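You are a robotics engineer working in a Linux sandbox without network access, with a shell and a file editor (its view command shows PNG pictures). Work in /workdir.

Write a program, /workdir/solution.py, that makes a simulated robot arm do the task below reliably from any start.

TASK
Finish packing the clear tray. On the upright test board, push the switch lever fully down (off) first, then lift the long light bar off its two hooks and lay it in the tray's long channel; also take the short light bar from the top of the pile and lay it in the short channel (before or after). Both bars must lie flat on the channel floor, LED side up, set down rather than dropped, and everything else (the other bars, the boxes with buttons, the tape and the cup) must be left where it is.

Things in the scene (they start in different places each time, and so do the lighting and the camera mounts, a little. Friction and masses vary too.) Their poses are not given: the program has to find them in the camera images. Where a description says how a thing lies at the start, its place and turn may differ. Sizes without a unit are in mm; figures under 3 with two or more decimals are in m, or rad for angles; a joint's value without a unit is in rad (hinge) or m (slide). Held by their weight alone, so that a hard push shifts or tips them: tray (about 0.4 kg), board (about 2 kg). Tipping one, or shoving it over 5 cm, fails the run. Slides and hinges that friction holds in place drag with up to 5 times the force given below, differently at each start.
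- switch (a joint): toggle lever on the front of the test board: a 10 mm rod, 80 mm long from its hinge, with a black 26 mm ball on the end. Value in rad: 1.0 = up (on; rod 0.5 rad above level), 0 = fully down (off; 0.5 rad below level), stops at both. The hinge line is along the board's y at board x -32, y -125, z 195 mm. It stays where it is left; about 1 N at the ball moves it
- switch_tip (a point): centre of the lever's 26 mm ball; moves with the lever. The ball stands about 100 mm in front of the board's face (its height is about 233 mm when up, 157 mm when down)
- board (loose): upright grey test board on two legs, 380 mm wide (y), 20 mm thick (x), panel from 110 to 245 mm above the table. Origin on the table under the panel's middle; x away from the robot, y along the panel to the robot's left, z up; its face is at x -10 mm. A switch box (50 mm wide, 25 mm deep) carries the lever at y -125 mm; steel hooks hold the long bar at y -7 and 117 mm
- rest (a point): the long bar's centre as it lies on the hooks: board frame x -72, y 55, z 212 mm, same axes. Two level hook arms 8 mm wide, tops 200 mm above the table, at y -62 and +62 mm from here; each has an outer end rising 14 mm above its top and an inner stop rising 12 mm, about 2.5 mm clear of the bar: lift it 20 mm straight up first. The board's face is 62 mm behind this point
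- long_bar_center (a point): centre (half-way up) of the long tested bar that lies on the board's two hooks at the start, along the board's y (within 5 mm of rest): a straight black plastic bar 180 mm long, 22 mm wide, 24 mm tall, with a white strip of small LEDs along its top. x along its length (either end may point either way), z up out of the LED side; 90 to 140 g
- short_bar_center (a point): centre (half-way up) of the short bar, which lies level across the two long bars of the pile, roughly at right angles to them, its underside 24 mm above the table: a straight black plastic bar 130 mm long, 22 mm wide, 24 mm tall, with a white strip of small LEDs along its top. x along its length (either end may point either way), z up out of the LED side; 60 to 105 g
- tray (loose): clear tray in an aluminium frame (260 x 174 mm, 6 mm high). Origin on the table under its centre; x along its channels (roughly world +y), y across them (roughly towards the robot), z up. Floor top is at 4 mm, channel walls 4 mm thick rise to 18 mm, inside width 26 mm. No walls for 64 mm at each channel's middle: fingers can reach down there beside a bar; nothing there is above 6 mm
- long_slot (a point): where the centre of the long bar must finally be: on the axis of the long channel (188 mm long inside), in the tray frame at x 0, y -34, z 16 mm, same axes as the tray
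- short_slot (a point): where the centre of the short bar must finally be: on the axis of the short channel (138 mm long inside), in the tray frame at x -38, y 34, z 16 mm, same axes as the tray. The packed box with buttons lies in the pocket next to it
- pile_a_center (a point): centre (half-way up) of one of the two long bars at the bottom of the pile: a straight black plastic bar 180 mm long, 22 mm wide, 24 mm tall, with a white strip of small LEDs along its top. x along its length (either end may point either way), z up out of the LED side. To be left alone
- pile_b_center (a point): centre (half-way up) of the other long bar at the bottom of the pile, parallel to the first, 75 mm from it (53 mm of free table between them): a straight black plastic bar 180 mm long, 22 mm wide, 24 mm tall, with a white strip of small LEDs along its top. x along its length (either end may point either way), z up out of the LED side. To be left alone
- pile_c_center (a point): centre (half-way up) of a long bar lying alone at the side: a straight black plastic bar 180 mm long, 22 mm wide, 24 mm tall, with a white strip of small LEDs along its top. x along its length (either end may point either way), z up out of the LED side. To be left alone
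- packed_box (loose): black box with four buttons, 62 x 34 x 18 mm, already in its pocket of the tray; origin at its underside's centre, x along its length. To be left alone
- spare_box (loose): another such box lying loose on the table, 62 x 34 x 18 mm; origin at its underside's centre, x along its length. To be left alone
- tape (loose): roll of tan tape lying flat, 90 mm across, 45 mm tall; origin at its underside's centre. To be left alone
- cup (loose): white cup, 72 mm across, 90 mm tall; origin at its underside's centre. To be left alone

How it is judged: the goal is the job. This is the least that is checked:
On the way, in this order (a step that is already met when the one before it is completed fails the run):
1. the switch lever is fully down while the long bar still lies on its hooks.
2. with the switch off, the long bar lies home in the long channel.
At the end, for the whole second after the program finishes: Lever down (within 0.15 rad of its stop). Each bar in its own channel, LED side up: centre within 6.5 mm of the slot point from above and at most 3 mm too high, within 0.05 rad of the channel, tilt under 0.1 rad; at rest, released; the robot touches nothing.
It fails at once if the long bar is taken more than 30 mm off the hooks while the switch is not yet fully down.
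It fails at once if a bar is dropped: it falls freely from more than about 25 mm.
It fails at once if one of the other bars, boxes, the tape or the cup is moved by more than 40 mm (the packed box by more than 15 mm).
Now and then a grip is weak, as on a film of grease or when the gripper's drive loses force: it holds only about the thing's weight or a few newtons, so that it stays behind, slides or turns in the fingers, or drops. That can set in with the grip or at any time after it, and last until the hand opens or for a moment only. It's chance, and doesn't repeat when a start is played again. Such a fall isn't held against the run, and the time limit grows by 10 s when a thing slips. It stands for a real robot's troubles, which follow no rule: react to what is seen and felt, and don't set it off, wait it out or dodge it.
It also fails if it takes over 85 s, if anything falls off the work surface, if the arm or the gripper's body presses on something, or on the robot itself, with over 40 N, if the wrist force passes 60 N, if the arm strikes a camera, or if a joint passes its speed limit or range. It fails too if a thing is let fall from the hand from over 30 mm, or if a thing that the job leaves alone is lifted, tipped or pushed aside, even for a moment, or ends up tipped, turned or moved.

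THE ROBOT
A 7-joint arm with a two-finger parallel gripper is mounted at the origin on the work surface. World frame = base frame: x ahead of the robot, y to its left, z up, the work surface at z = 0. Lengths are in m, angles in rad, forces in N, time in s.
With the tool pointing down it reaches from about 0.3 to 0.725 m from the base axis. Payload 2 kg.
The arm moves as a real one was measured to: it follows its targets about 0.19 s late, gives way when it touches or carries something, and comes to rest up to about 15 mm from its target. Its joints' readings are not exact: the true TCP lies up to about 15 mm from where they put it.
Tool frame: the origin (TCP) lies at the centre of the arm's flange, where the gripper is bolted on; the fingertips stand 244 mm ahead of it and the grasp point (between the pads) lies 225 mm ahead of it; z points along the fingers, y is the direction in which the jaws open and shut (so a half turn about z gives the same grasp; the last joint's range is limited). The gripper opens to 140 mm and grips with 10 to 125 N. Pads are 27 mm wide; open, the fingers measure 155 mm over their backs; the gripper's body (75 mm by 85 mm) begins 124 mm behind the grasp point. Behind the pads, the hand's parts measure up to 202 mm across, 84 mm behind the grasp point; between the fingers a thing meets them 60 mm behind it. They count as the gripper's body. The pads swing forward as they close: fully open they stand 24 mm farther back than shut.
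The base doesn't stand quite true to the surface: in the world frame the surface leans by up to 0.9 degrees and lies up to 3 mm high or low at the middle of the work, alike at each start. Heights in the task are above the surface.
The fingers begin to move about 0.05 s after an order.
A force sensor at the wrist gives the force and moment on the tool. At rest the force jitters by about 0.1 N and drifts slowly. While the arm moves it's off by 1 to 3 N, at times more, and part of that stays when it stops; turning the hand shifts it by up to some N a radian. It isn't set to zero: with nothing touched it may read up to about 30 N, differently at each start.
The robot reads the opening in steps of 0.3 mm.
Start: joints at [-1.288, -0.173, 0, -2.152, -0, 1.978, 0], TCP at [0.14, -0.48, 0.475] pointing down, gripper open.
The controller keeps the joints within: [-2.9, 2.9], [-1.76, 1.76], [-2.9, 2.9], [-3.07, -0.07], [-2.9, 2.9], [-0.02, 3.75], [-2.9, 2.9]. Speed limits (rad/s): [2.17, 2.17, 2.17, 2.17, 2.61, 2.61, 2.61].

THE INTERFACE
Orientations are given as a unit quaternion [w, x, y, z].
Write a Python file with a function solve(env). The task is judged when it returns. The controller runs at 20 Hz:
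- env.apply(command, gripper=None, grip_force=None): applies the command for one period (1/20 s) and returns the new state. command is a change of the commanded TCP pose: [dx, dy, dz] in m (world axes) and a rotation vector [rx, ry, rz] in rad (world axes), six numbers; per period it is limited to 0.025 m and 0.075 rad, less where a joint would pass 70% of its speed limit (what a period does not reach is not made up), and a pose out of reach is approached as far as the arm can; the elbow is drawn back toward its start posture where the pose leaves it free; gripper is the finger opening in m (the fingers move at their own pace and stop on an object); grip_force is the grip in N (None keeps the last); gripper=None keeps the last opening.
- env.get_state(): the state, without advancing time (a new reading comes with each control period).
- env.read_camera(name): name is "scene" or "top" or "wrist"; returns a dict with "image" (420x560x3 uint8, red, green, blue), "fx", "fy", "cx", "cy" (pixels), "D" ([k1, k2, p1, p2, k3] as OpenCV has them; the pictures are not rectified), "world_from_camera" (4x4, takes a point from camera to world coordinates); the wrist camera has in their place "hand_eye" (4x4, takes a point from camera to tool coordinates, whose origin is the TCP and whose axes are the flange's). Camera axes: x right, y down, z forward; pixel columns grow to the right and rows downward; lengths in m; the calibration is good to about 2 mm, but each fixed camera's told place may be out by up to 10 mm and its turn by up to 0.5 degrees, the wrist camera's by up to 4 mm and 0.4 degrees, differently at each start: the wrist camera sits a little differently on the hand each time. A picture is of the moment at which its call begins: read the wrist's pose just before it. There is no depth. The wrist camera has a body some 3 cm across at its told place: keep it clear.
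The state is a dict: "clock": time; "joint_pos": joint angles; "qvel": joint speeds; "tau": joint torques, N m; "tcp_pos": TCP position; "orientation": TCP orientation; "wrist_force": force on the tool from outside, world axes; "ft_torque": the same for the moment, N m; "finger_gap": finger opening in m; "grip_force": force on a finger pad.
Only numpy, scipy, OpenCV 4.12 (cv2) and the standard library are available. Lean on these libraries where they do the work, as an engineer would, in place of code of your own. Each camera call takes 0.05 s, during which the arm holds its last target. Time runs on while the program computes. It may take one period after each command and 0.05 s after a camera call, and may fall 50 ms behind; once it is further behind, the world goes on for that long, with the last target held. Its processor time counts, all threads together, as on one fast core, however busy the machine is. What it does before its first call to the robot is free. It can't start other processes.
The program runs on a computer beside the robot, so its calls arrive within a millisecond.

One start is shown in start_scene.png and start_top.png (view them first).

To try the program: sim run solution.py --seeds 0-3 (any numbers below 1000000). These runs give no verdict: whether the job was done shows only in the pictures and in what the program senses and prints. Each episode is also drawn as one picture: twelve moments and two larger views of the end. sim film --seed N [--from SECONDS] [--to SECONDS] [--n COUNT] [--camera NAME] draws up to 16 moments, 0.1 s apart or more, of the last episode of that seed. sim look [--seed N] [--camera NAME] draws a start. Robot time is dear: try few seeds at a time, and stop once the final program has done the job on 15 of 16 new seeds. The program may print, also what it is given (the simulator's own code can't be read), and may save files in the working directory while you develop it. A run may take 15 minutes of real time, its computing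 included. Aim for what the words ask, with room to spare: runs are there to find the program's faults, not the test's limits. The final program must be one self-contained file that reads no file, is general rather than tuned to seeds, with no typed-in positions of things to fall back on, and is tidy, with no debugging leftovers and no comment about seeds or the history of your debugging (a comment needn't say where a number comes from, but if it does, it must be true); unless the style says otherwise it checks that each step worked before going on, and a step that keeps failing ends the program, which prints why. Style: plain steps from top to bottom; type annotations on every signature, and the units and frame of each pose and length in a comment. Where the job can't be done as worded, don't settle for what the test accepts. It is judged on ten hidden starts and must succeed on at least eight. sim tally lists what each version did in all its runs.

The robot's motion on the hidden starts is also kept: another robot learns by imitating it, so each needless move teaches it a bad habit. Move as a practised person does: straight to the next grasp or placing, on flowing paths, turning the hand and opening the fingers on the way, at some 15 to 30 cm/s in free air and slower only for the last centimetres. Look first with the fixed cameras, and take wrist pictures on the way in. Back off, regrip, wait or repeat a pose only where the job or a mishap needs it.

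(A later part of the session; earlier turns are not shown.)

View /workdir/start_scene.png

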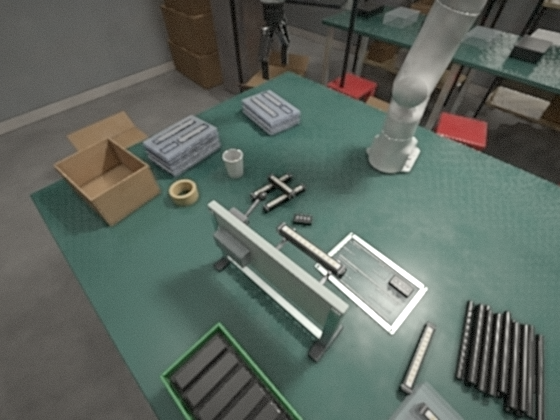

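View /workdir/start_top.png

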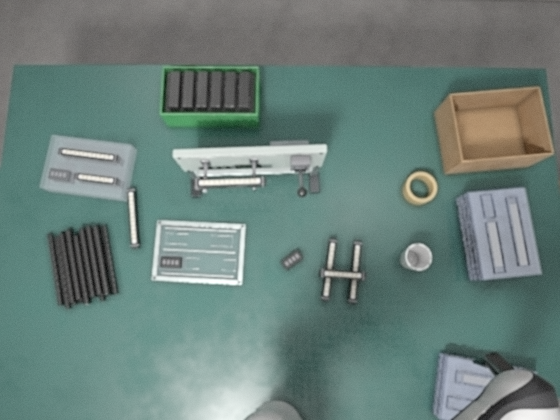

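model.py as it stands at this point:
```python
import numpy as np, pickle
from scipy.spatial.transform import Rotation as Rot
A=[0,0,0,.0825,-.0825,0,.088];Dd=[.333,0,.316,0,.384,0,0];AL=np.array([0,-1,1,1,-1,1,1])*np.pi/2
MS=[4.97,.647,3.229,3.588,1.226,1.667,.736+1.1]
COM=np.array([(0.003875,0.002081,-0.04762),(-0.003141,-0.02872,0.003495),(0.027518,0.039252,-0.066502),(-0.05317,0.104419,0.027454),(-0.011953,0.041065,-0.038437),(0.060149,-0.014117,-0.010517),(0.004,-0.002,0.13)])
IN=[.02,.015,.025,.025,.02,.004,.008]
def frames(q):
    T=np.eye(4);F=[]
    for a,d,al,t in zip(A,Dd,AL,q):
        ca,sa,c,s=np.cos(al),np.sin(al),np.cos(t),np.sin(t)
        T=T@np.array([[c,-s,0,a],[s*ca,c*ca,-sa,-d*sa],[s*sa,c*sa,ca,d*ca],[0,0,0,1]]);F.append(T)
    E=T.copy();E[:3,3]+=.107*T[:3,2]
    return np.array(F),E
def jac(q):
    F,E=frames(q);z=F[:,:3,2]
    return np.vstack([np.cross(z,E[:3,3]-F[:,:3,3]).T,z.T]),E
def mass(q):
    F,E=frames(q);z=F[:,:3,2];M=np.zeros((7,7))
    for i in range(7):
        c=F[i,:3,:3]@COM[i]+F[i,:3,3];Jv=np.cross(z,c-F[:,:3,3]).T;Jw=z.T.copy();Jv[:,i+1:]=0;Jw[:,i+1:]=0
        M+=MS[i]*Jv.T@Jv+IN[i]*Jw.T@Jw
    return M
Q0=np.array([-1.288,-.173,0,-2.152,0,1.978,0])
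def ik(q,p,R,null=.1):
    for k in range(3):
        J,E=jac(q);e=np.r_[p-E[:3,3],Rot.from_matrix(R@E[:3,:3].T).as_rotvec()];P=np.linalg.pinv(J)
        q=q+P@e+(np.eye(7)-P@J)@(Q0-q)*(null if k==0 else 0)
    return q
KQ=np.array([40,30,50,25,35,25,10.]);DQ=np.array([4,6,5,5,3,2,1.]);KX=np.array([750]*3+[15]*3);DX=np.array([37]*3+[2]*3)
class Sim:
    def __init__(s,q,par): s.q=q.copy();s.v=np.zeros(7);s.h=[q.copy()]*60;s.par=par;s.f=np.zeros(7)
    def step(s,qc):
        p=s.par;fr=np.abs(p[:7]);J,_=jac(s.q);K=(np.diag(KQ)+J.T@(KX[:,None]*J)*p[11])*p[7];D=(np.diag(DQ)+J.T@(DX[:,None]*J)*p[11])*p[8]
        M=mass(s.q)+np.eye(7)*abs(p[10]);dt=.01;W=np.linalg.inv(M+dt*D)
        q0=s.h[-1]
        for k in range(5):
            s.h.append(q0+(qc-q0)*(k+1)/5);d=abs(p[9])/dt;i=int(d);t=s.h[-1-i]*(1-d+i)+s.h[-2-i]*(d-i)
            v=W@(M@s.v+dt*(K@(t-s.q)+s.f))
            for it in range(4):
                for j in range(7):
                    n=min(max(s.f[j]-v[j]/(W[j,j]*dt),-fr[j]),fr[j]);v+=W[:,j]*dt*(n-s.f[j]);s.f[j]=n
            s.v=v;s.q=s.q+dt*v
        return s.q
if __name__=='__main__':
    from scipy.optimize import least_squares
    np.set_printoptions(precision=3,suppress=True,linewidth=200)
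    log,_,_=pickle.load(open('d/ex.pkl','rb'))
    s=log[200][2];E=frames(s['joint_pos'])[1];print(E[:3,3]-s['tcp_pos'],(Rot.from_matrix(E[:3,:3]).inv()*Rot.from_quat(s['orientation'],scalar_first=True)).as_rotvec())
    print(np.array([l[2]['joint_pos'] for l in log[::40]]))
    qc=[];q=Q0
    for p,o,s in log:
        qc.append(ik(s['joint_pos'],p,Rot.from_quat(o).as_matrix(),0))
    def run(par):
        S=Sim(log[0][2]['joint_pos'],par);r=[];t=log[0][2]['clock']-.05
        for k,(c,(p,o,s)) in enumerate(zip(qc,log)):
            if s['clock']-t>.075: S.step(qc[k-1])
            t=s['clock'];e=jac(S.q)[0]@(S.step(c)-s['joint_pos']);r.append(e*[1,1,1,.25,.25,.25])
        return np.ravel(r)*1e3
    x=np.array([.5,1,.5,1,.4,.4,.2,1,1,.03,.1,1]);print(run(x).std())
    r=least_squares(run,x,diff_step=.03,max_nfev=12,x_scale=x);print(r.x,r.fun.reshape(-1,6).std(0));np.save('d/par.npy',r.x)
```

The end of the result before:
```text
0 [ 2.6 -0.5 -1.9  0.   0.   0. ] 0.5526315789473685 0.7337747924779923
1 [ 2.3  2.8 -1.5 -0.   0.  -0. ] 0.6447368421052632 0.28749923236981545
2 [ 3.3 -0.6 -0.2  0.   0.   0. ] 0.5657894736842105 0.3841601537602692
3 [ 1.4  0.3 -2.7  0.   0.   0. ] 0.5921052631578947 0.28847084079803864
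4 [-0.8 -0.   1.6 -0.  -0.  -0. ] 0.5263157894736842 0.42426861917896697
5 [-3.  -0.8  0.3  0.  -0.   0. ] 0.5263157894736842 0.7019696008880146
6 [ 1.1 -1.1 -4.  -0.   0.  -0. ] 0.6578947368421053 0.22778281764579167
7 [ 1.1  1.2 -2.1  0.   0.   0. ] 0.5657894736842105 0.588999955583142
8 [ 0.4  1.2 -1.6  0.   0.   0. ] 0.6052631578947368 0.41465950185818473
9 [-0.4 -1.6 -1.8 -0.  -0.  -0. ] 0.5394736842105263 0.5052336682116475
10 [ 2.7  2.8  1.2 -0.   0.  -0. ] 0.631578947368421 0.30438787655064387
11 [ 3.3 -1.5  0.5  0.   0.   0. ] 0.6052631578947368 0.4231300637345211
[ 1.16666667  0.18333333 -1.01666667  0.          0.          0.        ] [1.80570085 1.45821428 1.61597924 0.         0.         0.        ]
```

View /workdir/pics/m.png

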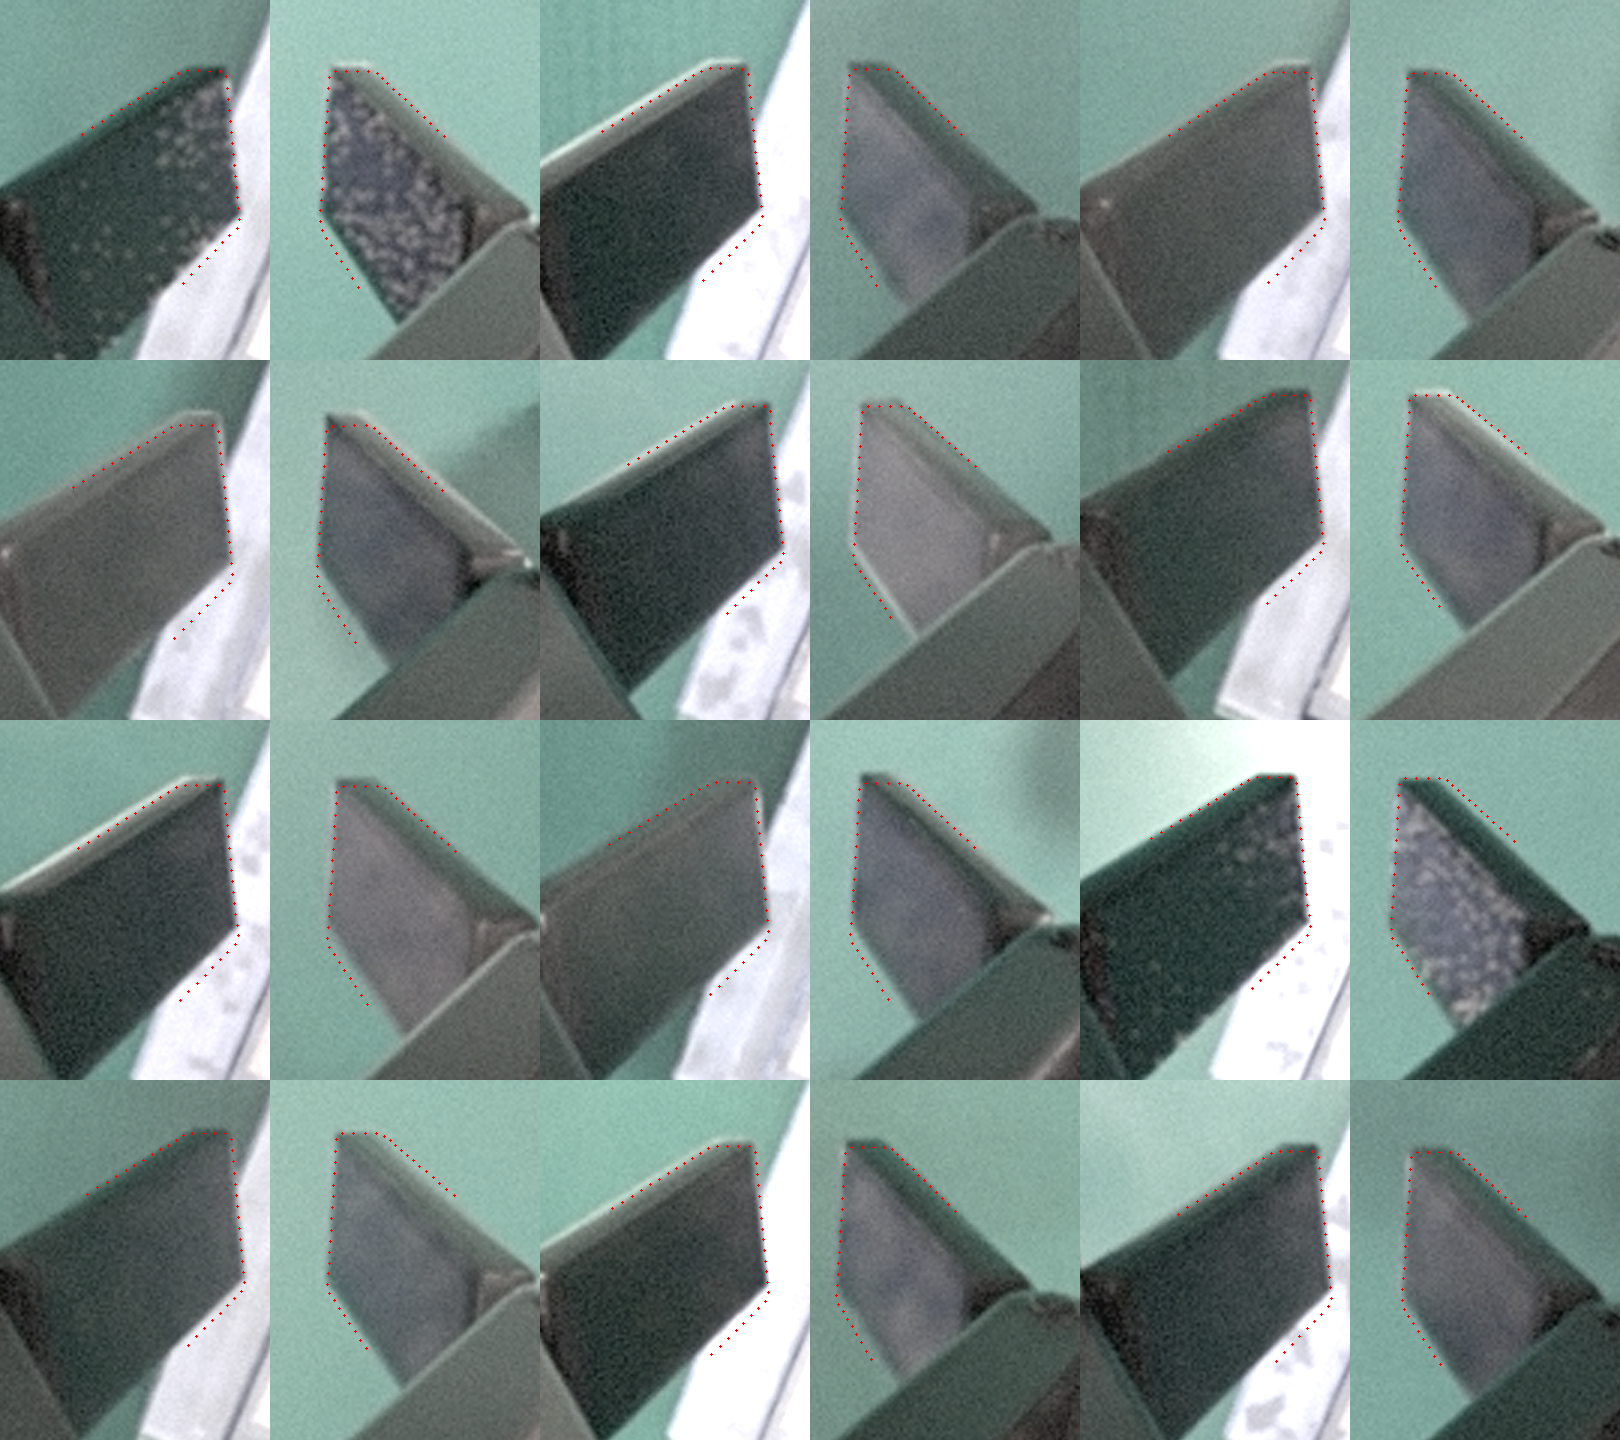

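```bash
cd /workdir; cat > p1.py <<'E'
"""Switch the test board off and pack the long and the short light bar into the tray.

Units are m, rad, N and s. A pose is a 4x4 matrix, in the world frame unless said otherwise.
The hand frame has its origin between the shut fingertips, x along the tool's x and z up the
fingers, so that a hand pointing down has the same axes as a bar lying level in it.
"""
from collections import deque
from dataclasses import dataclass
from typing import Any, Iterator, Optional, Sequence

import cv2
import numpy as np
from scipy.interpolate import BSpline
from scipy.ndimage import gaussian_filter1d
from scipy.spatial.transform import Rotation

Array = np.ndarray
Vector = Sequence[float] | Array


class StepFailed(Exception):
    """A step of the job cannot be completed."""


# ---------------------------------------------------------------- poses

UP = np.array([0.0, 0.0, 1.0])


def pose(position: Vector = (0, 0, 0), turn: Vector = (0, 0, 0)) -> Array:
    """Pose from a position (m) and a rotation vector (rad)."""
    result = np.eye(4)
    result[:3, :3] = Rotation.from_rotvec(turn).as_matrix()
    result[:3, 3] = position
    return result


def place(frame: Array, points: Vector) -> Array:
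    """Points (m) given in a frame, expressed in that frame's parent."""
    return np.asarray(points) @ frame[:3, :3].T + frame[:3, 3]


def difference(a: Array, b: Array) -> Array:
    """Shift (m) and rotation vector (rad), in the parent's axes, that take pose b to pose a."""
    return np.r_[a[:3, 3] - b[:3, 3], Rotation.from_matrix(a[:3, :3] @ b[:3, :3].T).as_rotvec()]


def moved(frame: Array, change: Vector) -> Array:
    """A pose after a shift (m) and a turn (rad) about its own origin, in the parent's axes."""
    result = pose(frame[:3, 3] + change[:3], change[3:])
    result[:3, :3] = result[:3, :3] @ frame[:3, :3]
    return result


def raised(frame: Array, height: float) -> Array:
    """A pose shifted straight up (m)."""
    return pose(height * UP) @ frame


def heading(frame: Array) -> float:
    """Direction (rad) of a frame's x axis, seen from above."""
    return float(np.arctan2(frame[1, 0], frame[0, 0]))


def unrolled(frame: Array) -> Array:
    """A pose turned about its x axis until its y axis is level."""
    return pose(frame[:3, 3], heading(frame) * UP) @ pose(turn=(0, -np.arcsin(frame[2, 0]), 0))


E
cat > p3.py <<'E'
# ---------------------------------------------------------------- the arm

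PERIOD = 0.05  # s
LAG = 0.17  # s, between a pose being asked for and being reached
CRUISE = 0.28  # m/s, in free air
ACCELERATION = 0.7  # m/s^2
TURN_RADIUS = 0.25  # m of path that one rad of turning counts for
TCP_IN_HAND = pose((0, 0, 0.244), (np.pi, 0, 0))  # hand frame
HAND_IN_TCP = np.linalg.inv(TCP_IN_HAND)  # tool frame
GAIN = np.array([0.5, 0.5, 0.5, 0.3, 0.3, 0.3])  # on the error in position and in turn
INTEGRAL_GAIN = np.array([3.0, 3.0, 3.0, 2.0, 2.0, 3.0])  # 1/s
INTEGRAL_ERROR_LIMIT = np.array([0.003] * 3 + [0.01] * 3)  # m, rad
INTEGRAL_LIMIT = np.array([0.025] * 3 + [0.05] * 3)  # m, rad


class Arm:
    """Leads the hand along smooth paths, with feedback against the joints' friction."""

    def __init__(self, env: Any) -> None:
        self.env = env
        self.read()
        self.aim = self.hand  # where the hand is being led at this moment
        self.goal = self.hand  # where the present move ends; may be changed on the way
        self.sent = self.hand @ TCP_IN_HAND  # commanded TCP pose
        self.past_aims = deque([(self.clock, self.aim)], maxlen=8)
        self.integral = np.zeros(6)  # m, rad, world axes
        self.speed = 0.0  # m/s, of the aim

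    def read(self) -> None:
        """Take over the robot's latest readings."""
        state = self.env.get_state()
        turn = Rotation.from_quat(state["orientation"], scalar_first=True).as_rotvec()
        self.hand = pose(state["tcp_pos"], turn) @ HAND_IN_TCP
        self.clock = state["clock"]
        self.gap = state["finger_gap"]  # m
        self.force = state["wrist_force"]  # N, world axes, not zeroed

    def step(self, aim: Array, touching: bool = False) -> None:
        """Lead the hand towards a pose for one period; a touching hand is left to give way."""
        if not touching:
            times, aims = zip(*self.past_aims)
            behind = np.array([difference(past, self.hand) for past in aims])
            error = np.array([np.interp(self.clock - LAG, times, axis) for axis in behind.T])
            self.integral += INTEGRAL_GAIN * PERIOD * error.clip(-INTEGRAL_ERROR_LIMIT, INTEGRAL_ERROR_LIMIT)
            self.integral = self.integral.clip(-INTEGRAL_LIMIT, INTEGRAL_LIMIT)
            self.correction = self.integral + GAIN * error
        command = difference(moved(aim, self.correction) @ TCP_IN_HAND, self.sent)
        command /= max(1.0, np.linalg.norm(command[:3]) / 0.024, np.linalg.norm(command[3:]) / 0.07)
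        self.env.apply(command, gripper=self.opening, grip_force=GRIP_FORCE)
        self.sent = moved(self.sent, command)
        self.aim = aim
        self.read()
        self.past_aims.append((self.clock, aim))

    opening = None

    def travel(self, corners: Sequence[Array], goal: Array, end_speed: float = 0.02,
               top_speed: float = CRUISE, turn_within: tuple[float, float] = (0.0, 0.85)) -> Iterator[float]:
        """Move to a pose on a curve that rounds the given corners (m), turning on the way.

        The turn is made between two shares of the path. Yields the distance left (m) after each period.
        """
        start, self.goal = self.aim, goal
        points = np.array([start[:3, 3], *corners, goal[:3, 3]])
        degree = min(2, len(points) - 1)
        knots = np.pad(np.linspace(0, 1, len(points) - degree + 1), degree, mode="edge")
        path = BSpline(knots, points, degree)(np.linspace(0, 1, 200))
        along = np.r_[0, np.cumsum(np.linalg.norm(np.diff(path, axis=0), axis=1) + 1e-7)]
        share = np.interp(along / along[-1], turn_within, (0, 1))
        route = np.c_[path - path[0], np.outer(share**2 * (3 - 2 * share), difference(goal, start)[3:])]

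        scaled = route * ([1] * 3 + [TURN_RADIUS] * 3)
        steps = np.linalg.norm(np.diff(scaled, axis=0), axis=1) + 1e-7
        arc = np.r_[0, np.cumsum(steps)]
        bend = np.linalg.norm(np.gradient(np.gradient(scaled, arc, axis=0), arc, axis=0), axis=1)
        limit = np.minimum(top_speed, np.sqrt(ACCELERATION / (bend + 1e-6)))
        limit = np.minimum(limit, end_speed + 3.0 * (arc[-1] - arc))
        limit[0] = max(self.speed, 0.03)
        speed = np.sqrt((limit**2 + 2 * ACCELERATION * abs(arc - arc[:, None])).min(axis=1))
        times = self.clock + np.r_[0, np.cumsum(2 * steps / (speed[1:] + speed[:-1]))]

        shift = np.zeros(6)  # m, rad: how far the path has been bent towards a changed goal
        while self.clock < times[-1]:
            then = self.clock + PERIOD
            shift += (0.35 * (difference(self.goal, goal) - shift)).clip(-0.02, 0.02) * 1.0
            self.speed = float(np.interp(then, times, speed))
            self.step(moved(moved(start, np.array([np.interp(then, times, axis) for axis in route.T])), shift))
            yield float(along[-1] - np.interp(then, times, along))
        self.speed = 0.0
E
cat > tune.py <<'E'
import sys,numpy as np, model
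from scipy.spatial.transform import Rotation as Rot
exec(open('p1.py').read()+'GRIP_FORCE=40\n'+open('p3.py').read())
np.set_printoptions(precision=1,suppress=True,linewidth=200)
class Env:
    def __init__(s,par):
        s.S=model.Sim(model.Q0,par);s.qc=model.Q0.copy();E=model.frames(s.qc)[1];s.p=E[:3,3].copy();s.R=E[:3,:3].copy();s.t=0
    def get_state(s):
        E=model.frames(s.S.q)[1];return dict(tcp_pos=E[:3,3],orientation=Rot.from_matrix(E[:3,:3]).as_quat(scalar_first=True),clock=s.t,finger_gap=0,wrist_force=np.zeros(3))
    def apply(s,c,**k):
        s.p=s.p+c[:3];s.R=Rot.from_rotvec(c[3:]).as_matrix()@s.R;s.qc=model.ik(s.qc,s.p,s.R,.025);s.S.step(s.qc);s.t+=.05
    def cam(s): s.S.step(s.qc);s.t+=.05
def trial(seed,verbose=False):
    r=np.random.default_rng(seed);par=np.load('d/par.npy');par[:7]*=r.uniform(.8,1.3,7);e=Env(par);a=Arm(e);out=[]
    for p,h in(((.66,.1,.207),.07),((.51,.2,.035),.1),((.48,-.2,.031),.1),((.43,.16,.035),.08)):
        g=pose(np.array(p)+[*r.uniform(-.04,.04,2),0],UP*(-1.57+r.uniform(-.2,.2)));P=g[:3,3];s=a.aim[:3,3];top=max(s[2]+.04,P[2]+h)
        for k,left in enumerate(a.travel([np.r_[s[:2],top],np.r_[P[:2],top],P+UP*.04],g,.03)):
            if left<.2 and k%5==0: e.cam();a.read()
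        E=[]
        for k in range(14):
            E.append(difference(a.hand,g));a.step(g)
        out.append(E)
        if verbose: print(round(e.t,2));print(np.array(E)[::2]*1e3)
    return out
if __name__=='__main__':
    trial(0,True)
    for LAG,kp,kr,ki,kir in[(.17,0,0,0,0),(.17,.5,.3,3,2),(.14,.5,.3,3,2),(.2,.5,.3,3,2),(.17,.8,.6,3,3),(.17,.8,.6,5,5),(.17,.3,.3,4,4),(.17,1.1,.8,4,4),(.17,.6,.6,2,2)]:
        GAIN[:]=[kp]*3+[kr]*3;INTEGRAL_GAIN[:]=[ki]*3+[kir]*3
        o=np.concatenate([trial(s) for s in range(4)])*1e3
        print(LAG,kp,kr,ki,kir,*[np.sqrt((o[:,k]**2).mean(0)) for k in(2,6,13)])
E
OMP_NUM_THREADS=1 python3 tune.py
```

```text
4.65
[[  4.1   3.7  -2.3   3.9  21.3  -1.2]
 [  3.9  -0.1  -3.    1.8  18.5  -9.4]
 [  4.5  -4.7   1.    0.   12.4 -20.4]
 [  4.7  -5.5   4.8  -0.8   6.  -25.8]
 [  3.5  -1.8   4.6  -1.4   3.9 -23.1]
 [  1.3   2.9   0.6  -2.1   6.2 -16.2]
 [ -0.2   3.9  -3.5  -2.6   9.7 -11.3]]
7.4
[[  0.1  -0.8   7.7   5.7  -0.8  -4.2]
 [ -1.5   2.    3.1   3.1  -1.1   0.1]
 [ -3.3   3.   -1.1   3.1   2.5   2.2]
 [ -2.8   0.6  -3.    3.1   3.9  -2.3]
 [ -1.5  -3.   -3.4   1.9   3.1  -8.5]
 [ -1.2  -4.2  -3.6   1.2   2.9 -10.2]
 [ -1.8  -1.9  -3.6   1.    2.9  -5.8]]
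10.65
[[-3.9 -0.9  5.5 13.4  5.6 13.6]
 [-1.8 -1.   3.5  9.9  2.  10.4]
 [-0.3  0.6  2.5  8.3  0.7 10.8]
 [ 0.6  1.8  1.4  7.1  0.7 10.5]
 [ 0.7  1.6  0.2  6.2  1.1  8.4]
 [ 0.4  0.9 -0.6  5.8  1.5  5.6]
 [ 0.1 -0.1 -0.7  5.3  1.4  2.6]]
13.8
[[ -4.7  -2.4   2.2   9.8  22.6 -10.6]
 [ -3.7  -0.3  -1.1   9.8  18.7  -8. ]
 [ -3.6   2.1  -1.9   7.3  15.4  -3.1]
 [ -3.6   3.6  -1.9   6.5  14.4   0.4]
 [ -2.6   2.6  -2.    5.8  13.6  -1.6]
 [ -1.2   0.1  -2.1   5.1  12.8  -7. ]
 [ -0.2  -1.5  -2.2   4.6  12.  -10.4]]
0.17 0 0 0 0 [ 2.8  3.2  5.2  9.9 14.7  7.1] [ 2.6  3.   2.8  9.8 15.1  7.4] [ 2.5  2.8  2.3  9.6 14.1  9.4]
0.17 0.5 0.3 3 2 [ 3.7  2.4  2.7  7.4 10.4 12.6] [ 3.2  2.2  2.7  4.8  5.6 14.9] [ 1.7  1.6  2.6  3.3  5.1 10.6]
0.14 0.5 0.3 3 2 [ 4.8  3.3  2.6  7.1 10.4 14.8] [ 4.2  2.5  3.2  4.6  5.2 15.6] [ 2.3  1.8  3.   3.4  5.5 11.5]
0.2 0.5 0.3 3 2 [ 2.4  2.8  3.2  7.8 10.2 11.8] [ 2.1  2.2  2.4  5.3  5.9 11.3] [ 1.4  1.8  2.   3.1  4.8 10.8]
0.17 0.8 0.6 3 3 [16.  42.   9.6 12.9 17.3 53.9] [10.5 37.4  6.8 14.9 14.  41.2] [15.4 47.1  6.7 12.6 15.6 59.4]
0.17 0.8 0.6 5 5 [17.5 42.2  9.8 14.3 16.4 53.6] [10.1 36.   8.5 15.5 17.6 42.5] [14.9 45.6  7.9 15.4 18.  57.8]
0.17 0.3 0.3 4 4 [ 3.3  2.1  2.6  6.6  7.8 10.6] [ 3.3  2.7  2.   3.8  2.9 10.9] [1.6 1.1 2.  4.1 2.  4.2]
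0.17 1.1 0.8 4 4 [26.1 42.4 31.6 28.  46.1 54.8] [21.4 38.3 27.8 16.6 40.2 49. ] [28.8 46.9 34.8 21.1 58.  49.2]
0.17 0.6 0.6 2 2 [ 3.7  5.2  3.4  5.6  7.5 15.1] [ 2.4  3.9  3.1  3.4  3.9 11.9] [ 2.4  5.   2.4  3.4  5.3 12.4]
```

```bash
cd /workdir; cat > id2.py <<'E'
from model import *
import model
from scipy.optimize import least_squares
np.set_printoptions(precision=3,suppress=True,linewidth=220)
log,_,_=pickle.load(open('d/ex.pkl','rb'))
Q=np.array([l[2]['joint_pos'] for l in log]);V=np.array([l[2]['qvel'] for l in log]);TA=np.array([l[2]['tau'] for l in log])
def qcs(n):
    q=Q0.copy();o=[]
    for p,r,s in log: q=ik(q,p,Rot.from_quat(r).as_matrix(),n);o.append(q)
    return np.array(o)
for n in(.015,.02,.025,.03,.04,.05): print(n,(qcs(n)[:-3]-Q[3:]).std(0))
qc=qcs(.025)
for k in list(range(50,130,3))+list(range(160,200,2)): print(round(log[k][2]['clock'],2),((qc[k-3]-Q[k])*1e3).round(0),V[k].round(2),TA[k].round(1))
E
OMP_NUM_THREADS=1 python3 id2.py
```

```text
0.015 [0.214 0.038 0.206 0.026 0.103 0.028 0.067]
0.02 [0.215 0.038 0.206 0.026 0.1   0.028 0.066]
0.025 [0.218 0.038 0.208 0.026 0.099 0.028 0.065]
0.03 [0.221 0.038 0.211 0.026 0.098 0.028 0.065]
0.04 [0.228 0.038 0.216 0.026 0.098 0.028 0.066]
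0.05 [0.233 0.039 0.22  0.026 0.098 0.028 0.066]
3.14 [-200.   12.  200.   21.   10.   10.   13.] [ 0.15  0.13 -0.03  0.1  -0.06  0.01  0.24] [ -0.1 -22.6  -3.6  23.5  -0.3   3.2   0.3]
3.29 [-215.    2.  210.   15.   13.   10.    2.] [ 0.15  0.06 -0.13  0.04 -0.03 -0.    0.06] [  0.1 -23.1  -3.1  23.5  -0.2   3.2   0.3]
3.44 [-230.   -2.  227.   12.   15.   10.   -2.] [ 0.13  0.01 -0.15  0.01 -0.02 -0.    0.01] [  0.6 -23.3  -2.3  23.6  -0.2   3.1   0.4]
3.59 [-245.   -3.  244.   11.   17.   10.   -3.] [ 0.13  0.   -0.14 -0.   -0.02 -0.    0.01] [  0.8 -23.5  -2.2  23.6  -0.3   3.1   0.3]
3.74 [-261.   -3.  259.   11.   19.   10.   -4.] [ 0.14  0.   -0.13  0.   -0.02 -0.    0.02] [  0.6 -23.7  -2.2  23.6  -0.2   3.2   0.4]
3.89 [-276.   -3.  273.   11.   21.   10.   -6.] [ 0.13  0.   -0.12  0.   -0.02  0.    0.01] [  0.6 -24.   -2.2  23.5  -0.2   3.2   0.4]
4.09 [-293.   -4.  290.   11.   23.   10.   -8.] [ 0.09  0.01 -0.09 -0.   -0.02  0.01  0.01] [  0.6 -23.8  -2.1  23.1  -0.2   3.2   0.4]
4.24 [-304.   -1.  302.    1.   20.   21.   -6.] [ 0.11  0.1  -0.09 -0.01 -0.04  0.14  0.03] [  0.6 -22.9  -2.   20.8  -0.2   3.2   0.4]
4.44 [-321.   -5.  321.   -4.   14.   14.   -1.] [ 0.1   0.21 -0.08 -0.15 -0.06  0.33  0.04] [  0.5 -25.4  -1.5  21.6  -0.2   3.1   0.4]
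4.59 [-328.    4.  330.  -10.   -5.   28.   14.] [ 0.09  0.21 -0.08 -0.13 -0.07  0.32  0.05] [  0.6 -26.   -1.3  20.9  -0.3   3.2   0.4]
4.74 [-333.   12.  337.  -11.  -24.   31.   29.] [ 0.1   0.21 -0.09 -0.11 -0.07  0.29  0.04] [  0.6 -27.4  -0.9  21.   -0.3   3.2   0.3]
4.89 [-336.    9.  339.   -9.  -36.   28.   38.] [ 0.09  0.14 -0.09 -0.03 -0.03  0.13  0.02] [  0.6 -29.3  -0.7  21.4  -0.3   3.3   0.4]
5.04 [-338.   -0.  341.   -9.  -36.   22.   37.] [ 0.09  0.02 -0.09 -0.   -0.    0.01 -0.  ] [  0.6 -28.9  -0.6  20.9  -0.3   3.2   0.3]
5.19 [-340.   -1.  343.   -9.  -35.   21.   37.] [ 0.08  0.   -0.08  0.    0.    0.    0.  ] [  0.6 -28.8  -0.7  20.8  -0.3   3.2   0.4]
5.34 [-342.   -1.  345.   -9.  -35.   21.   36.] [ 0.08  0.   -0.08  0.   -0.    0.    0.  ] [  0.5 -28.9  -0.7  20.9  -0.3   3.2   0.4]
5.49 [-344.   -1.  347.   -9.  -34.   21.   36.] [ 0.07  0.   -0.08 -0.   -0.   -0.   -0.  ] [  0.6 -29.   -0.7  20.8  -0.3   3.2   0.4]
5.69 [-350.   -1.  352.   -9.  -34.   21.   36.] [ 0.06  0.   -0.06 -0.    0.   -0.    0.  ] [  0.5 -29.1  -0.6  20.9  -0.2   3.2   0.4]
5.84 [-350.   -2.  352.  -10.  -33.   21.   35.] [ 0.07 -0.   -0.04 -0.   -0.    0.   -0.  ] [  1.2 -29.4  -0.1  20.7  -0.2   3.1   0.3]
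5.99 [-348.  -14.  356.  -18.  -24.   19.   30.] [ 0.13  0.   -0.   -0.    0.    0.   -0.  ] [  1.8 -30.5   0.6  20.2  -0.    2.9   0.3]
6.14 [-354.  -35.  367.  -31.   -6.   14.   19.] [ 0.23 -0.06  0.   -0.05  0.    0.    0.  ] [  1.7 -31.1   1.5  20.    0.2   2.7   0.3]
6.29 [-365.  -51.  381.  -38.   19.    6.    5.] [ 0.26 -0.15  0.09 -0.11  0.   -0.    0.03] [  1.7 -30.5   1.6  20.1   0.6   2.3   0.4]
6.44 [-375.  -61.  391.  -37.   47.   -6.  -15.] [ 0.3  -0.18  0.14 -0.12  0.   -0.    0.05] [  1.4 -29.2   1.   20.3   1.1   1.9   0.3]
6.59 [-386.  -67.  402.  -32.   76.  -19.  -35.] [ 0.33 -0.18  0.16 -0.09  0.03 -0.05  0.05] [  1.2 -28.1   0.6  20.5   1.4   1.6   0.3]
6.79 [-416.  -63.  409.  -24.   94.  -21.  -55.] [ 0.29 -0.14  0.12 -0.03  0.03 -0.08  0.07] [ -0.5 -26.3  -1.3  20.5   1.4   1.6   0.3]
6.94 [-422.  -68.  431.  -17.  110.  -28.  -61.] [ 0.29 -0.09  0.12  0.    0.04 -0.08  0.01] [  1.8 -26.2   0.6  21.4   1.4   1.7   0.3]
7.09 [-439.  -67.  453.   -2.  119.  -38.  -65.] [ 0.34 -0.06  0.14  0.02  0.03 -0.07  0.06] [  1.3 -25.9   0.   22.7   1.4   1.7   0.3]
7.24 [-466.  -62.  474.   10.  123.  -43.  -70.] [ 0.34 -0.01  0.11  0.11  0.   -0.1   0.08] [  0.5 -25.4  -0.8  22.8   1.5   1.7   0.3]
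8.89 [-697.  -37.  692.   10.   98.  -11.  -58.] [ 0.08  0.1  -0.07  0.   -0.   -0.    0.01] [  1.  -24.1  -1.1  21.   -0.    2.8   0.3]
8.99 [-711.  -27.  709.   -1.   77.   14.  -44.] [ 0.08  0.16 -0.07 -0.03 -0.    0.11  0.02] [  1.  -24.3  -1.   20.3  -0.3   3.3   0.4]
9.09 [-724.  -14.  725.   -9.   49.   28.  -24.] [ 0.08  0.21 -0.07 -0.1  -0.04  0.29  0.03] [  1.  -25.   -0.9  20.1  -0.3   3.2   0.4]
9.19 [-733.    0.  738.  -11.   15.   32.    1.] [ 0.08  0.24 -0.07 -0.13 -0.06  0.35  0.04] [  1.1 -26.   -0.6  20.4  -0.3   3.2   0.4]
9.29 [-738.   15.  744.  -10.  -24.   32.   30.] [ 0.07  0.25 -0.07 -0.12 -0.06  0.35  0.04] [  1.1 -27.2  -0.5  20.4  -0.3   3.3   0.4]
9.39 [-736.   28.  742.   -9.  -64.   30.   60.] [ 0.07  0.24 -0.07 -0.09 -0.06  0.31  0.04] [  1.1 -28.2  -0.3  20.4  -0.4   3.2   0.4]
9.49 [-728.   37.  732.   -8.  -98.   27.   84.] [ 0.07  0.21 -0.07 -0.06 -0.05  0.24  0.03] [  1.1 -29.1  -0.1  20.3  -0.4   3.2   0.3]
9.59 [-718.   40.  721.   -8. -120.   24.  100.] [ 0.07  0.15 -0.07 -0.02 -0.03  0.14  0.02] [  1.1 -29.9   0.   20.2  -0.4   3.3   0.3]
9.69 [-709.   35.  712.   -8. -125.   21.  104.] [ 0.06  0.07 -0.06 -0.   -0.    0.05  0.  ] [  1.1 -30.1   0.1  20.   -0.4   3.2   0.3]
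9.79 [-703.   30.  705.   -8. -122.   19.  102.] [ 0.06  0.   -0.06 -0.   -0.   -0.   -0.  ] [  1.1 -29.6   0.1  19.9  -0.4   3.3   0.3]
9.89 [-697.   29.  699.   -9. -119.   18.  100.] [ 0.06 -0.   -0.06 -0.    0.    0.01  0.  ] [  1.1 -29.5   0.1  19.8  -0.3   3.2   0.4]
9.99 [-691.   28.  694.   -9. -117.   18.   98.] [ 0.06  0.   -0.06 -0.    0.    0.    0.  ] [  1.  -29.6   0.   19.8  -0.3   3.2   0.4]
10.09 [-687.   27.  689.   -9. -115.   18.   96.] [ 0.06  0.   -0.06  0.    0.    0.    0.  ] [  1.  -29.6  -0.   19.8  -0.3   3.2   0.3]
10.19 [-682.   26.  684.   -9. -112.   18.   95.] [ 0.05 -0.   -0.05 -0.   -0.    0.   -0.  ] [  1.1 -29.6   0.   19.8  -0.3   3.2   0.3]
10.29 [-678.   25.  681.   -9. -111.   18.   93.] [ 0.05 -0.   -0.05 -0.   -0.    0.    0.  ] [  1.1 -29.7  -0.   19.8  -0.2   3.2   0.3]
10.44 [-677.   24.  679.   -9. -109.   18.   92.] [ 0.04 -0.   -0.04  0.   -0.    0.    0.  ] [  1.  -29.7   0.   19.8  -0.2   3.2   0.3]
10.54 [-673.   23.  675.   -9. -107.   18.   91.] [ 0.04 -0.   -0.04 -0.    0.    0.    0.  ] [  1.  -29.6  -0.1  20.1  -0.3   3.2   0.3]
10.64 [-668.   29.  670.   -2. -113.   16.   94.] [ 0.04 -0.   -0.05 -0.   -0.    0.   -0.  ] [  1.1 -29.6  -0.1  20.2  -0.3   3.2   0.3]
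10.74 [-664.   28.  667.   -2. -111.   16.   92.] [ 0.04  0.   -0.04 -0.    0.    0.   -0.  ] [  1.1 -29.6   0.   20.2  -0.2   3.3   0.3]
10.84 [-661.   28.  664.   -2. -110.   16.   91.] [ 0.04 -0.   -0.04 -0.   -0.    0.    0.  ] [  1.1 -29.7  -0.   20.2  -0.2   3.2   0.3]
```

```bash
cd /workdir; sed -i 's/@(Q0-q)\*(null if k==0 else 0)/@((Q0-q)*np.eye(7)[2])*(null if k==0 else 0)/' model.py; cat > id2.py <<'E'
from model import *
import model
from scipy.optimize import least_squares
np.set_printoptions(precision=3,suppress=True,linewidth=220)
log,_,_=pickle.load(open('d/ex.pkl','rb'))
Q=np.array([l[2]['joint_pos'] for l in log]);V=np.array([l[2]['qvel'] for l in log]);TA=np.array([l[2]['tau'] for l in log])
def qcs(n):
    q=Q0.copy();o=[]
    for p,r,s in log: q=ik(q,p,Rot.from_quat(r).as_matrix(),n);o.append(q)
    return np.array(o)
R=[]
for n in(.02,.03,.04,.045,.05,.055,.06,.1): e=(qcs(n)[:-3]-Q[3:]);print(n,e.std(0));R.append((e.std(),n))
qc=qcs(min(R)[1])
for k in list(range(50,130,3))+list(range(160,200,2)): print(round(log[k][2]['clock'],2),((qc[k-3]-Q[k])*1e3).round(0),V[k].round(2),TA[k].round(1))
E
OMP_NUM_THREADS=1 python3 id2.py
```

```text
0.02 [0.062 0.02  0.063 0.026 0.02  0.025 0.017]
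0.03 [0.019 0.02  0.02  0.026 0.014 0.025 0.014]
0.04 [0.016 0.02  0.015 0.026 0.012 0.025 0.014]
0.045 [0.026 0.02  0.025 0.026 0.011 0.025 0.014]
0.05 [0.036 0.02  0.035 0.026 0.011 0.025 0.014]
0.055 [0.044 0.02  0.043 0.026 0.011 0.025 0.015]
0.06 [0.051 0.02  0.051 0.026 0.011 0.025 0.015]
0.1 [0.087 0.021 0.087 0.026 0.013 0.025 0.017]
3.14 [ 18.  27. -13.  21. -25.  12.  39.] [ 0.15  0.13 -0.03  0.1  -0.06  0.01  0.24] [ -0.1 -22.6  -3.6  23.5  -0.3   3.2   0.3]
3.29 [ 23.  18. -22.  14. -23.  12.  29.] [ 0.15  0.06 -0.13  0.04 -0.03 -0.    0.06] [  0.1 -23.1  -3.1  23.5  -0.2   3.2   0.3]
3.44 [ 26.  14. -24.  11. -23.  12.  27.] [ 0.13  0.01 -0.15  0.01 -0.02 -0.    0.01] [  0.6 -23.3  -2.3  23.6  -0.2   3.1   0.4]
3.59 [ 29.  14. -24.  11. -23.  12.  28.] [ 0.13  0.   -0.14 -0.   -0.02 -0.    0.01] [  0.8 -23.5  -2.2  23.6  -0.3   3.1   0.3]
3.74 [ 30.  14. -25.  11. -23.  12.  28.] [ 0.14  0.   -0.13  0.   -0.02 -0.    0.02] [  0.6 -23.7  -2.2  23.6  -0.2   3.2   0.4]
3.89 [ 30.  14. -26.  11. -23.  12.  27.] [ 0.13  0.   -0.12  0.   -0.02  0.    0.01] [  0.6 -24.   -2.2  23.5  -0.2   3.2   0.4]
4.09 [ 28.  14. -24.  11. -23.  12.  27.] [ 0.09  0.01 -0.09 -0.   -0.02  0.01  0.01] [  0.6 -23.8  -2.1  23.1  -0.2   3.2   0.4]
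4.24 [ 31.  16. -27.   1. -23.  22.  27.] [ 0.11  0.1  -0.09 -0.01 -0.04  0.14  0.03] [  0.6 -22.9  -2.   20.8  -0.2   3.2   0.4]
4.44 [ 27.   8. -24.  -4. -21.  16.  25.] [ 0.1   0.21 -0.08 -0.15 -0.06  0.33  0.04] [  0.5 -25.4  -1.5  21.6  -0.2   3.1   0.4]
4.59 [ 31.  10. -27. -10. -23.  28.  27.] [ 0.09  0.21 -0.08 -0.13 -0.07  0.32  0.05] [  0.6 -26.   -1.3  20.9  -0.3   3.2   0.4]
4.74 [ 33.  12. -29. -11. -24.  31.  29.] [ 0.1   0.21 -0.09 -0.11 -0.07  0.29  0.04] [  0.6 -27.4  -0.9  21.   -0.3   3.2   0.3]
4.89 [ 33.   5. -30. -10. -23.  28.  28.] [ 0.09  0.14 -0.09 -0.03 -0.03  0.13  0.02] [  0.6 -29.3  -0.7  21.4  -0.3   3.3   0.4]
5.04 [ 33.  -4. -30.  -9. -21.  22.  27.] [ 0.09  0.02 -0.09 -0.   -0.    0.01 -0.  ] [  0.6 -28.9  -0.6  20.9  -0.3   3.2   0.3]
5.19 [ 33.  -5. -31.  -9. -21.  21.  27.] [ 0.08  0.   -0.08  0.    0.    0.    0.  ] [  0.6 -28.8  -0.7  20.8  -0.3   3.2   0.4]
5.34 [ 33.  -5. -31.  -9. -21.  21.  26.] [ 0.08  0.   -0.08  0.   -0.    0.    0.  ] [  0.5 -28.9  -0.7  20.9  -0.3   3.2   0.4]
5.49 [ 33.  -5. -31.  -9. -20.  21.  26.] [ 0.07  0.   -0.08 -0.   -0.   -0.   -0.  ] [  0.6 -29.   -0.7  20.8  -0.3   3.2   0.4]
5.69 [ 30.  -5. -28.  -9. -20.  21.  26.] [ 0.06  0.   -0.06 -0.    0.   -0.    0.  ] [  0.5 -29.1  -0.6  20.9  -0.2   3.2   0.4]
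5.84 [ 32.  -6. -30. -10. -19.  21.  25.] [ 0.07 -0.   -0.04 -0.   -0.    0.   -0.  ] [  1.2 -29.4  -0.1  20.7  -0.2   3.1   0.3]
5.99 [ 37. -16. -29. -18. -17.  19.  25.] [ 0.13  0.   -0.   -0.    0.    0.   -0.  ] [  1.8 -30.5   0.6  20.2  -0.    2.9   0.3]
6.14 [ 35. -33. -23. -31. -12.  14.  24.] [ 0.23 -0.06  0.   -0.05  0.    0.    0.  ] [  1.7 -31.1   1.5  20.    0.2   2.7   0.3]
6.29 [ 32. -45. -15. -38.  -5.   7.  22.] [ 0.26 -0.15  0.09 -0.11  0.   -0.    0.03] [  1.7 -30.5   1.6  20.1   0.6   2.3   0.4]
6.44 [ 31. -48. -14. -37.   4.  -4.  17.] [ 0.3  -0.18  0.14 -0.12  0.   -0.    0.05] [  1.4 -29.2   1.   20.3   1.1   1.9   0.3]
6.59 [ 32. -47. -15. -33.  13. -17.  12.] [ 0.33 -0.18  0.16 -0.09  0.03 -0.05  0.05] [  1.2 -28.1   0.6  20.5   1.4   1.6   0.3]
6.79 [ 17. -36. -22. -26.  13. -16.   5.] [ 0.29 -0.14  0.12 -0.03  0.03 -0.08  0.07] [ -0.5 -26.3  -1.3  20.5   1.4   1.6   0.3]
6.94 [ 29. -33. -16. -18.  15. -22.  10.] [ 0.29 -0.09  0.12  0.    0.04 -0.08  0.01] [  1.8 -26.2   0.6  21.4   1.4   1.7   0.3]
7.09 [ 35. -25. -15.  -4.  14. -30.  14.] [ 0.34 -0.06  0.14  0.02  0.03 -0.07  0.06] [  1.3 -25.9   0.   22.7   1.4   1.7   0.3]
7.24 [ 33. -16. -17.   8.  13. -34.  12.] [ 0.34 -0.01  0.11  0.11  0.   -0.1   0.08] [  0.5 -25.4  -0.8  22.8   1.5   1.7   0.3]
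8.89 [ 42.  14. -37.   8. -16.  -5.  26.] [ 0.08  0.1  -0.07  0.   -0.   -0.    0.01] [  1.  -24.1  -1.1  21.   -0.    2.8   0.3]
8.99 [ 42.  16. -36.  -3. -20.  19.  28.] [ 0.08  0.16 -0.07 -0.03 -0.    0.11  0.02] [  1.  -24.3  -1.   20.3  -0.3   3.3   0.4]
9.09 [ 42.  17. -36.  -9. -23.  30.  29.] [ 0.08  0.21 -0.07 -0.1  -0.04  0.29  0.03] [  1.  -25.   -0.9  20.1  -0.3   3.2   0.4]
9.19 [ 42.  17. -36. -11. -24.  33.  30.] [ 0.08  0.24 -0.07 -0.13 -0.06  0.35  0.04] [  1.1 -26.   -0.6  20.4  -0.3   3.2   0.4]
9.29 [ 42.  15. -36. -10. -24.  32.  30.] [ 0.07  0.25 -0.07 -0.12 -0.06  0.35  0.04] [  1.1 -27.2  -0.5  20.4  -0.3   3.3   0.4]
9.39 [ 42.  13. -36.  -9. -24.  31.  30.] [ 0.07  0.24 -0.07 -0.09 -0.06  0.31  0.04] [  1.1 -28.2  -0.3  20.4  -0.4   3.2   0.4]
9.49 [ 41.   9. -36.  -8. -23.  29.  30.] [ 0.07  0.21 -0.07 -0.06 -0.05  0.24  0.03] [  1.1 -29.1  -0.1  20.3  -0.4   3.2   0.3]
9.59 [ 41.   5. -35.  -9. -22.  28.  30.] [ 0.07  0.15 -0.07 -0.02 -0.03  0.14  0.02] [  1.1 -29.9   0.   20.2  -0.4   3.3   0.3]
9.69 [ 40.  -1. -35. -10. -21.  25.  29.] [ 0.06  0.07 -0.06 -0.   -0.    0.05  0.  ] [  1.1 -30.1   0.1  20.   -0.4   3.2   0.3]
9.79 [ 40.  -4. -34. -10. -21.  23.  28.] [ 0.06  0.   -0.06 -0.   -0.   -0.   -0.  ] [  1.1 -29.6   0.1  19.9  -0.4   3.3   0.3]
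9.89 [ 39.  -4. -34. -10. -20.  22.  28.] [ 0.06 -0.   -0.06 -0.    0.    0.01  0.  ] [  1.1 -29.5   0.1  19.8  -0.3   3.2   0.4]
9.99 [ 39.  -5. -34. -10. -20.  22.  28.] [ 0.06  0.   -0.06 -0.    0.    0.    0.  ] [  1.  -29.6   0.   19.8  -0.3   3.2   0.4]
10.09 [ 38.  -5. -34. -10. -19.  22.  27.] [ 0.06  0.   -0.06  0.    0.    0.    0.  ] [  1.  -29.6  -0.   19.8  -0.3   3.2   0.3]
10.19 [ 38.  -5. -33. -10. -19.  22.  27.] [ 0.05 -0.   -0.05 -0.   -0.    0.   -0.  ] [  1.1 -29.6   0.   19.8  -0.3   3.2   0.3]
10.29 [ 38.  -5. -33. -10. -18.  22.  27.] [ 0.05 -0.   -0.05 -0.   -0.    0.    0.  ] [  1.1 -29.7  -0.   19.8  -0.2   3.2   0.3]
10.44 [ 35.  -5. -30. -10. -18.  22.  26.] [ 0.04 -0.   -0.04  0.   -0.    0.    0.  ] [  1.  -29.7   0.   19.8  -0.2   3.2   0.3]
10.54 [ 36.  -5. -31. -10. -17.  21.  26.] [ 0.04 -0.   -0.04 -0.    0.    0.    0.  ] [  1.  -29.6  -0.1  20.1  -0.3   3.2   0.3]
10.64 [ 36.   0. -32.  -3. -18.  19.  25.] [ 0.04 -0.   -0.05 -0.   -0.    0.   -0.  ] [  1.1 -29.6  -0.1  20.2  -0.3   3.2   0.3]
10.74 [ 36.   0. -31.  -3. -17.  19.  25.] [ 0.04  0.   -0.04 -0.    0.    0.   -0.  ] [  1.1 -29.6   0.   20.2  -0.2   3.3   0.3]
10.84 [ 36.   0. -31.  -3. -17.  19.  24.] [ 0.04 -0.   -0.04 -0.   -0.    0.    0.  ] [  1.1 -29.7  -0.   20.2  -0.2   3.2   0.3]
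```

```bash
cd /workdir; python3 - <<'E'
s=open('model.py').read()
s=s[:s.index("if __name__")]
s=s.replace("K=(np.diag(KQ)+J.T@(KX[:,None]*J)*p[11])*p[7];D=(np.diag(DQ)+J.T@(DX[:,None]*J)*p[11])*p[8]","K=np.diag(p[12:19])+J.T@(KX[:,None]*J)*p[7];D=np.diag(p[19:26])+J.T@(DX[:,None]*J)*p[8]")
open('model.py','w').write(s)
E
cat > id3.py <<'E'
from model import *
from scipy.optimize import least_squares
from multiprocessing import Pool
np.set_printoptions(precision=3,suppress=True,linewidth=220)
log,_,_=pickle.load(open('d/ex.pkl','rb'))
def run(lp):
    par=np.exp(lp);S=Sim(log[0][2]['joint_pos'],par);r=[];t=log[0][2]['clock']-.05;q=Q0
    for k,(p,o,s) in enumerate(log):
        if s['clock']-t>.075: S.step(q)
        q=ik(q,p,Rot.from_quat(o).as_matrix(),par[11])
        t=s['clock'];dq=S.step(q)-s['joint_pos'];e=jac(S.q)[0]@dq;r.append(np.r_[e*[1,1,1,.25,.25,.25],dq*.05])
    return np.r_[np.ravel(r)*1e3,(lp-x0)*.5]
x0=np.log(np.r_[.6,1,.6,1.1,.8,.7,.3,.5,.5,.05,.1,.035,KQ*1.5,DQ*1.5])
P=Pool(4)
def J(x):
    o=P.map(run,[x]+[x+h*.02 for h in np.eye(len(x))]);return ((np.array(o[1:])-o[0])/.02).T
r=least_squares(run,x0,jac=J,max_nfev=25);p=np.exp(r.x);print(p[:7],p[7:12],p[12:19],p[19:],r.fun[:-26].reshape(-1,13).std(0),sep='\n');np.save('d/par.npy',p)
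E
time OMP_NUM_THREADS=1 python3 id3.py
```

```text
[1.288 0.483 2.39  0.78  1.594 0.639 0.912]
[0.591 1.229 0.083 0.03  0.036]
[ 80.668  27.305 461.98   12.095  68.889  23.179  32.958]
[ 3.995  6.784 40.398  2.29   3.459  2.069  2.764]
[0.922 0.681 0.884 0.499 0.425 0.661 0.219 0.211 0.222 0.16  0.11  0.074 0.165]

real	1m39.880s
user	5m1.131s
sys	0m0.251s
```

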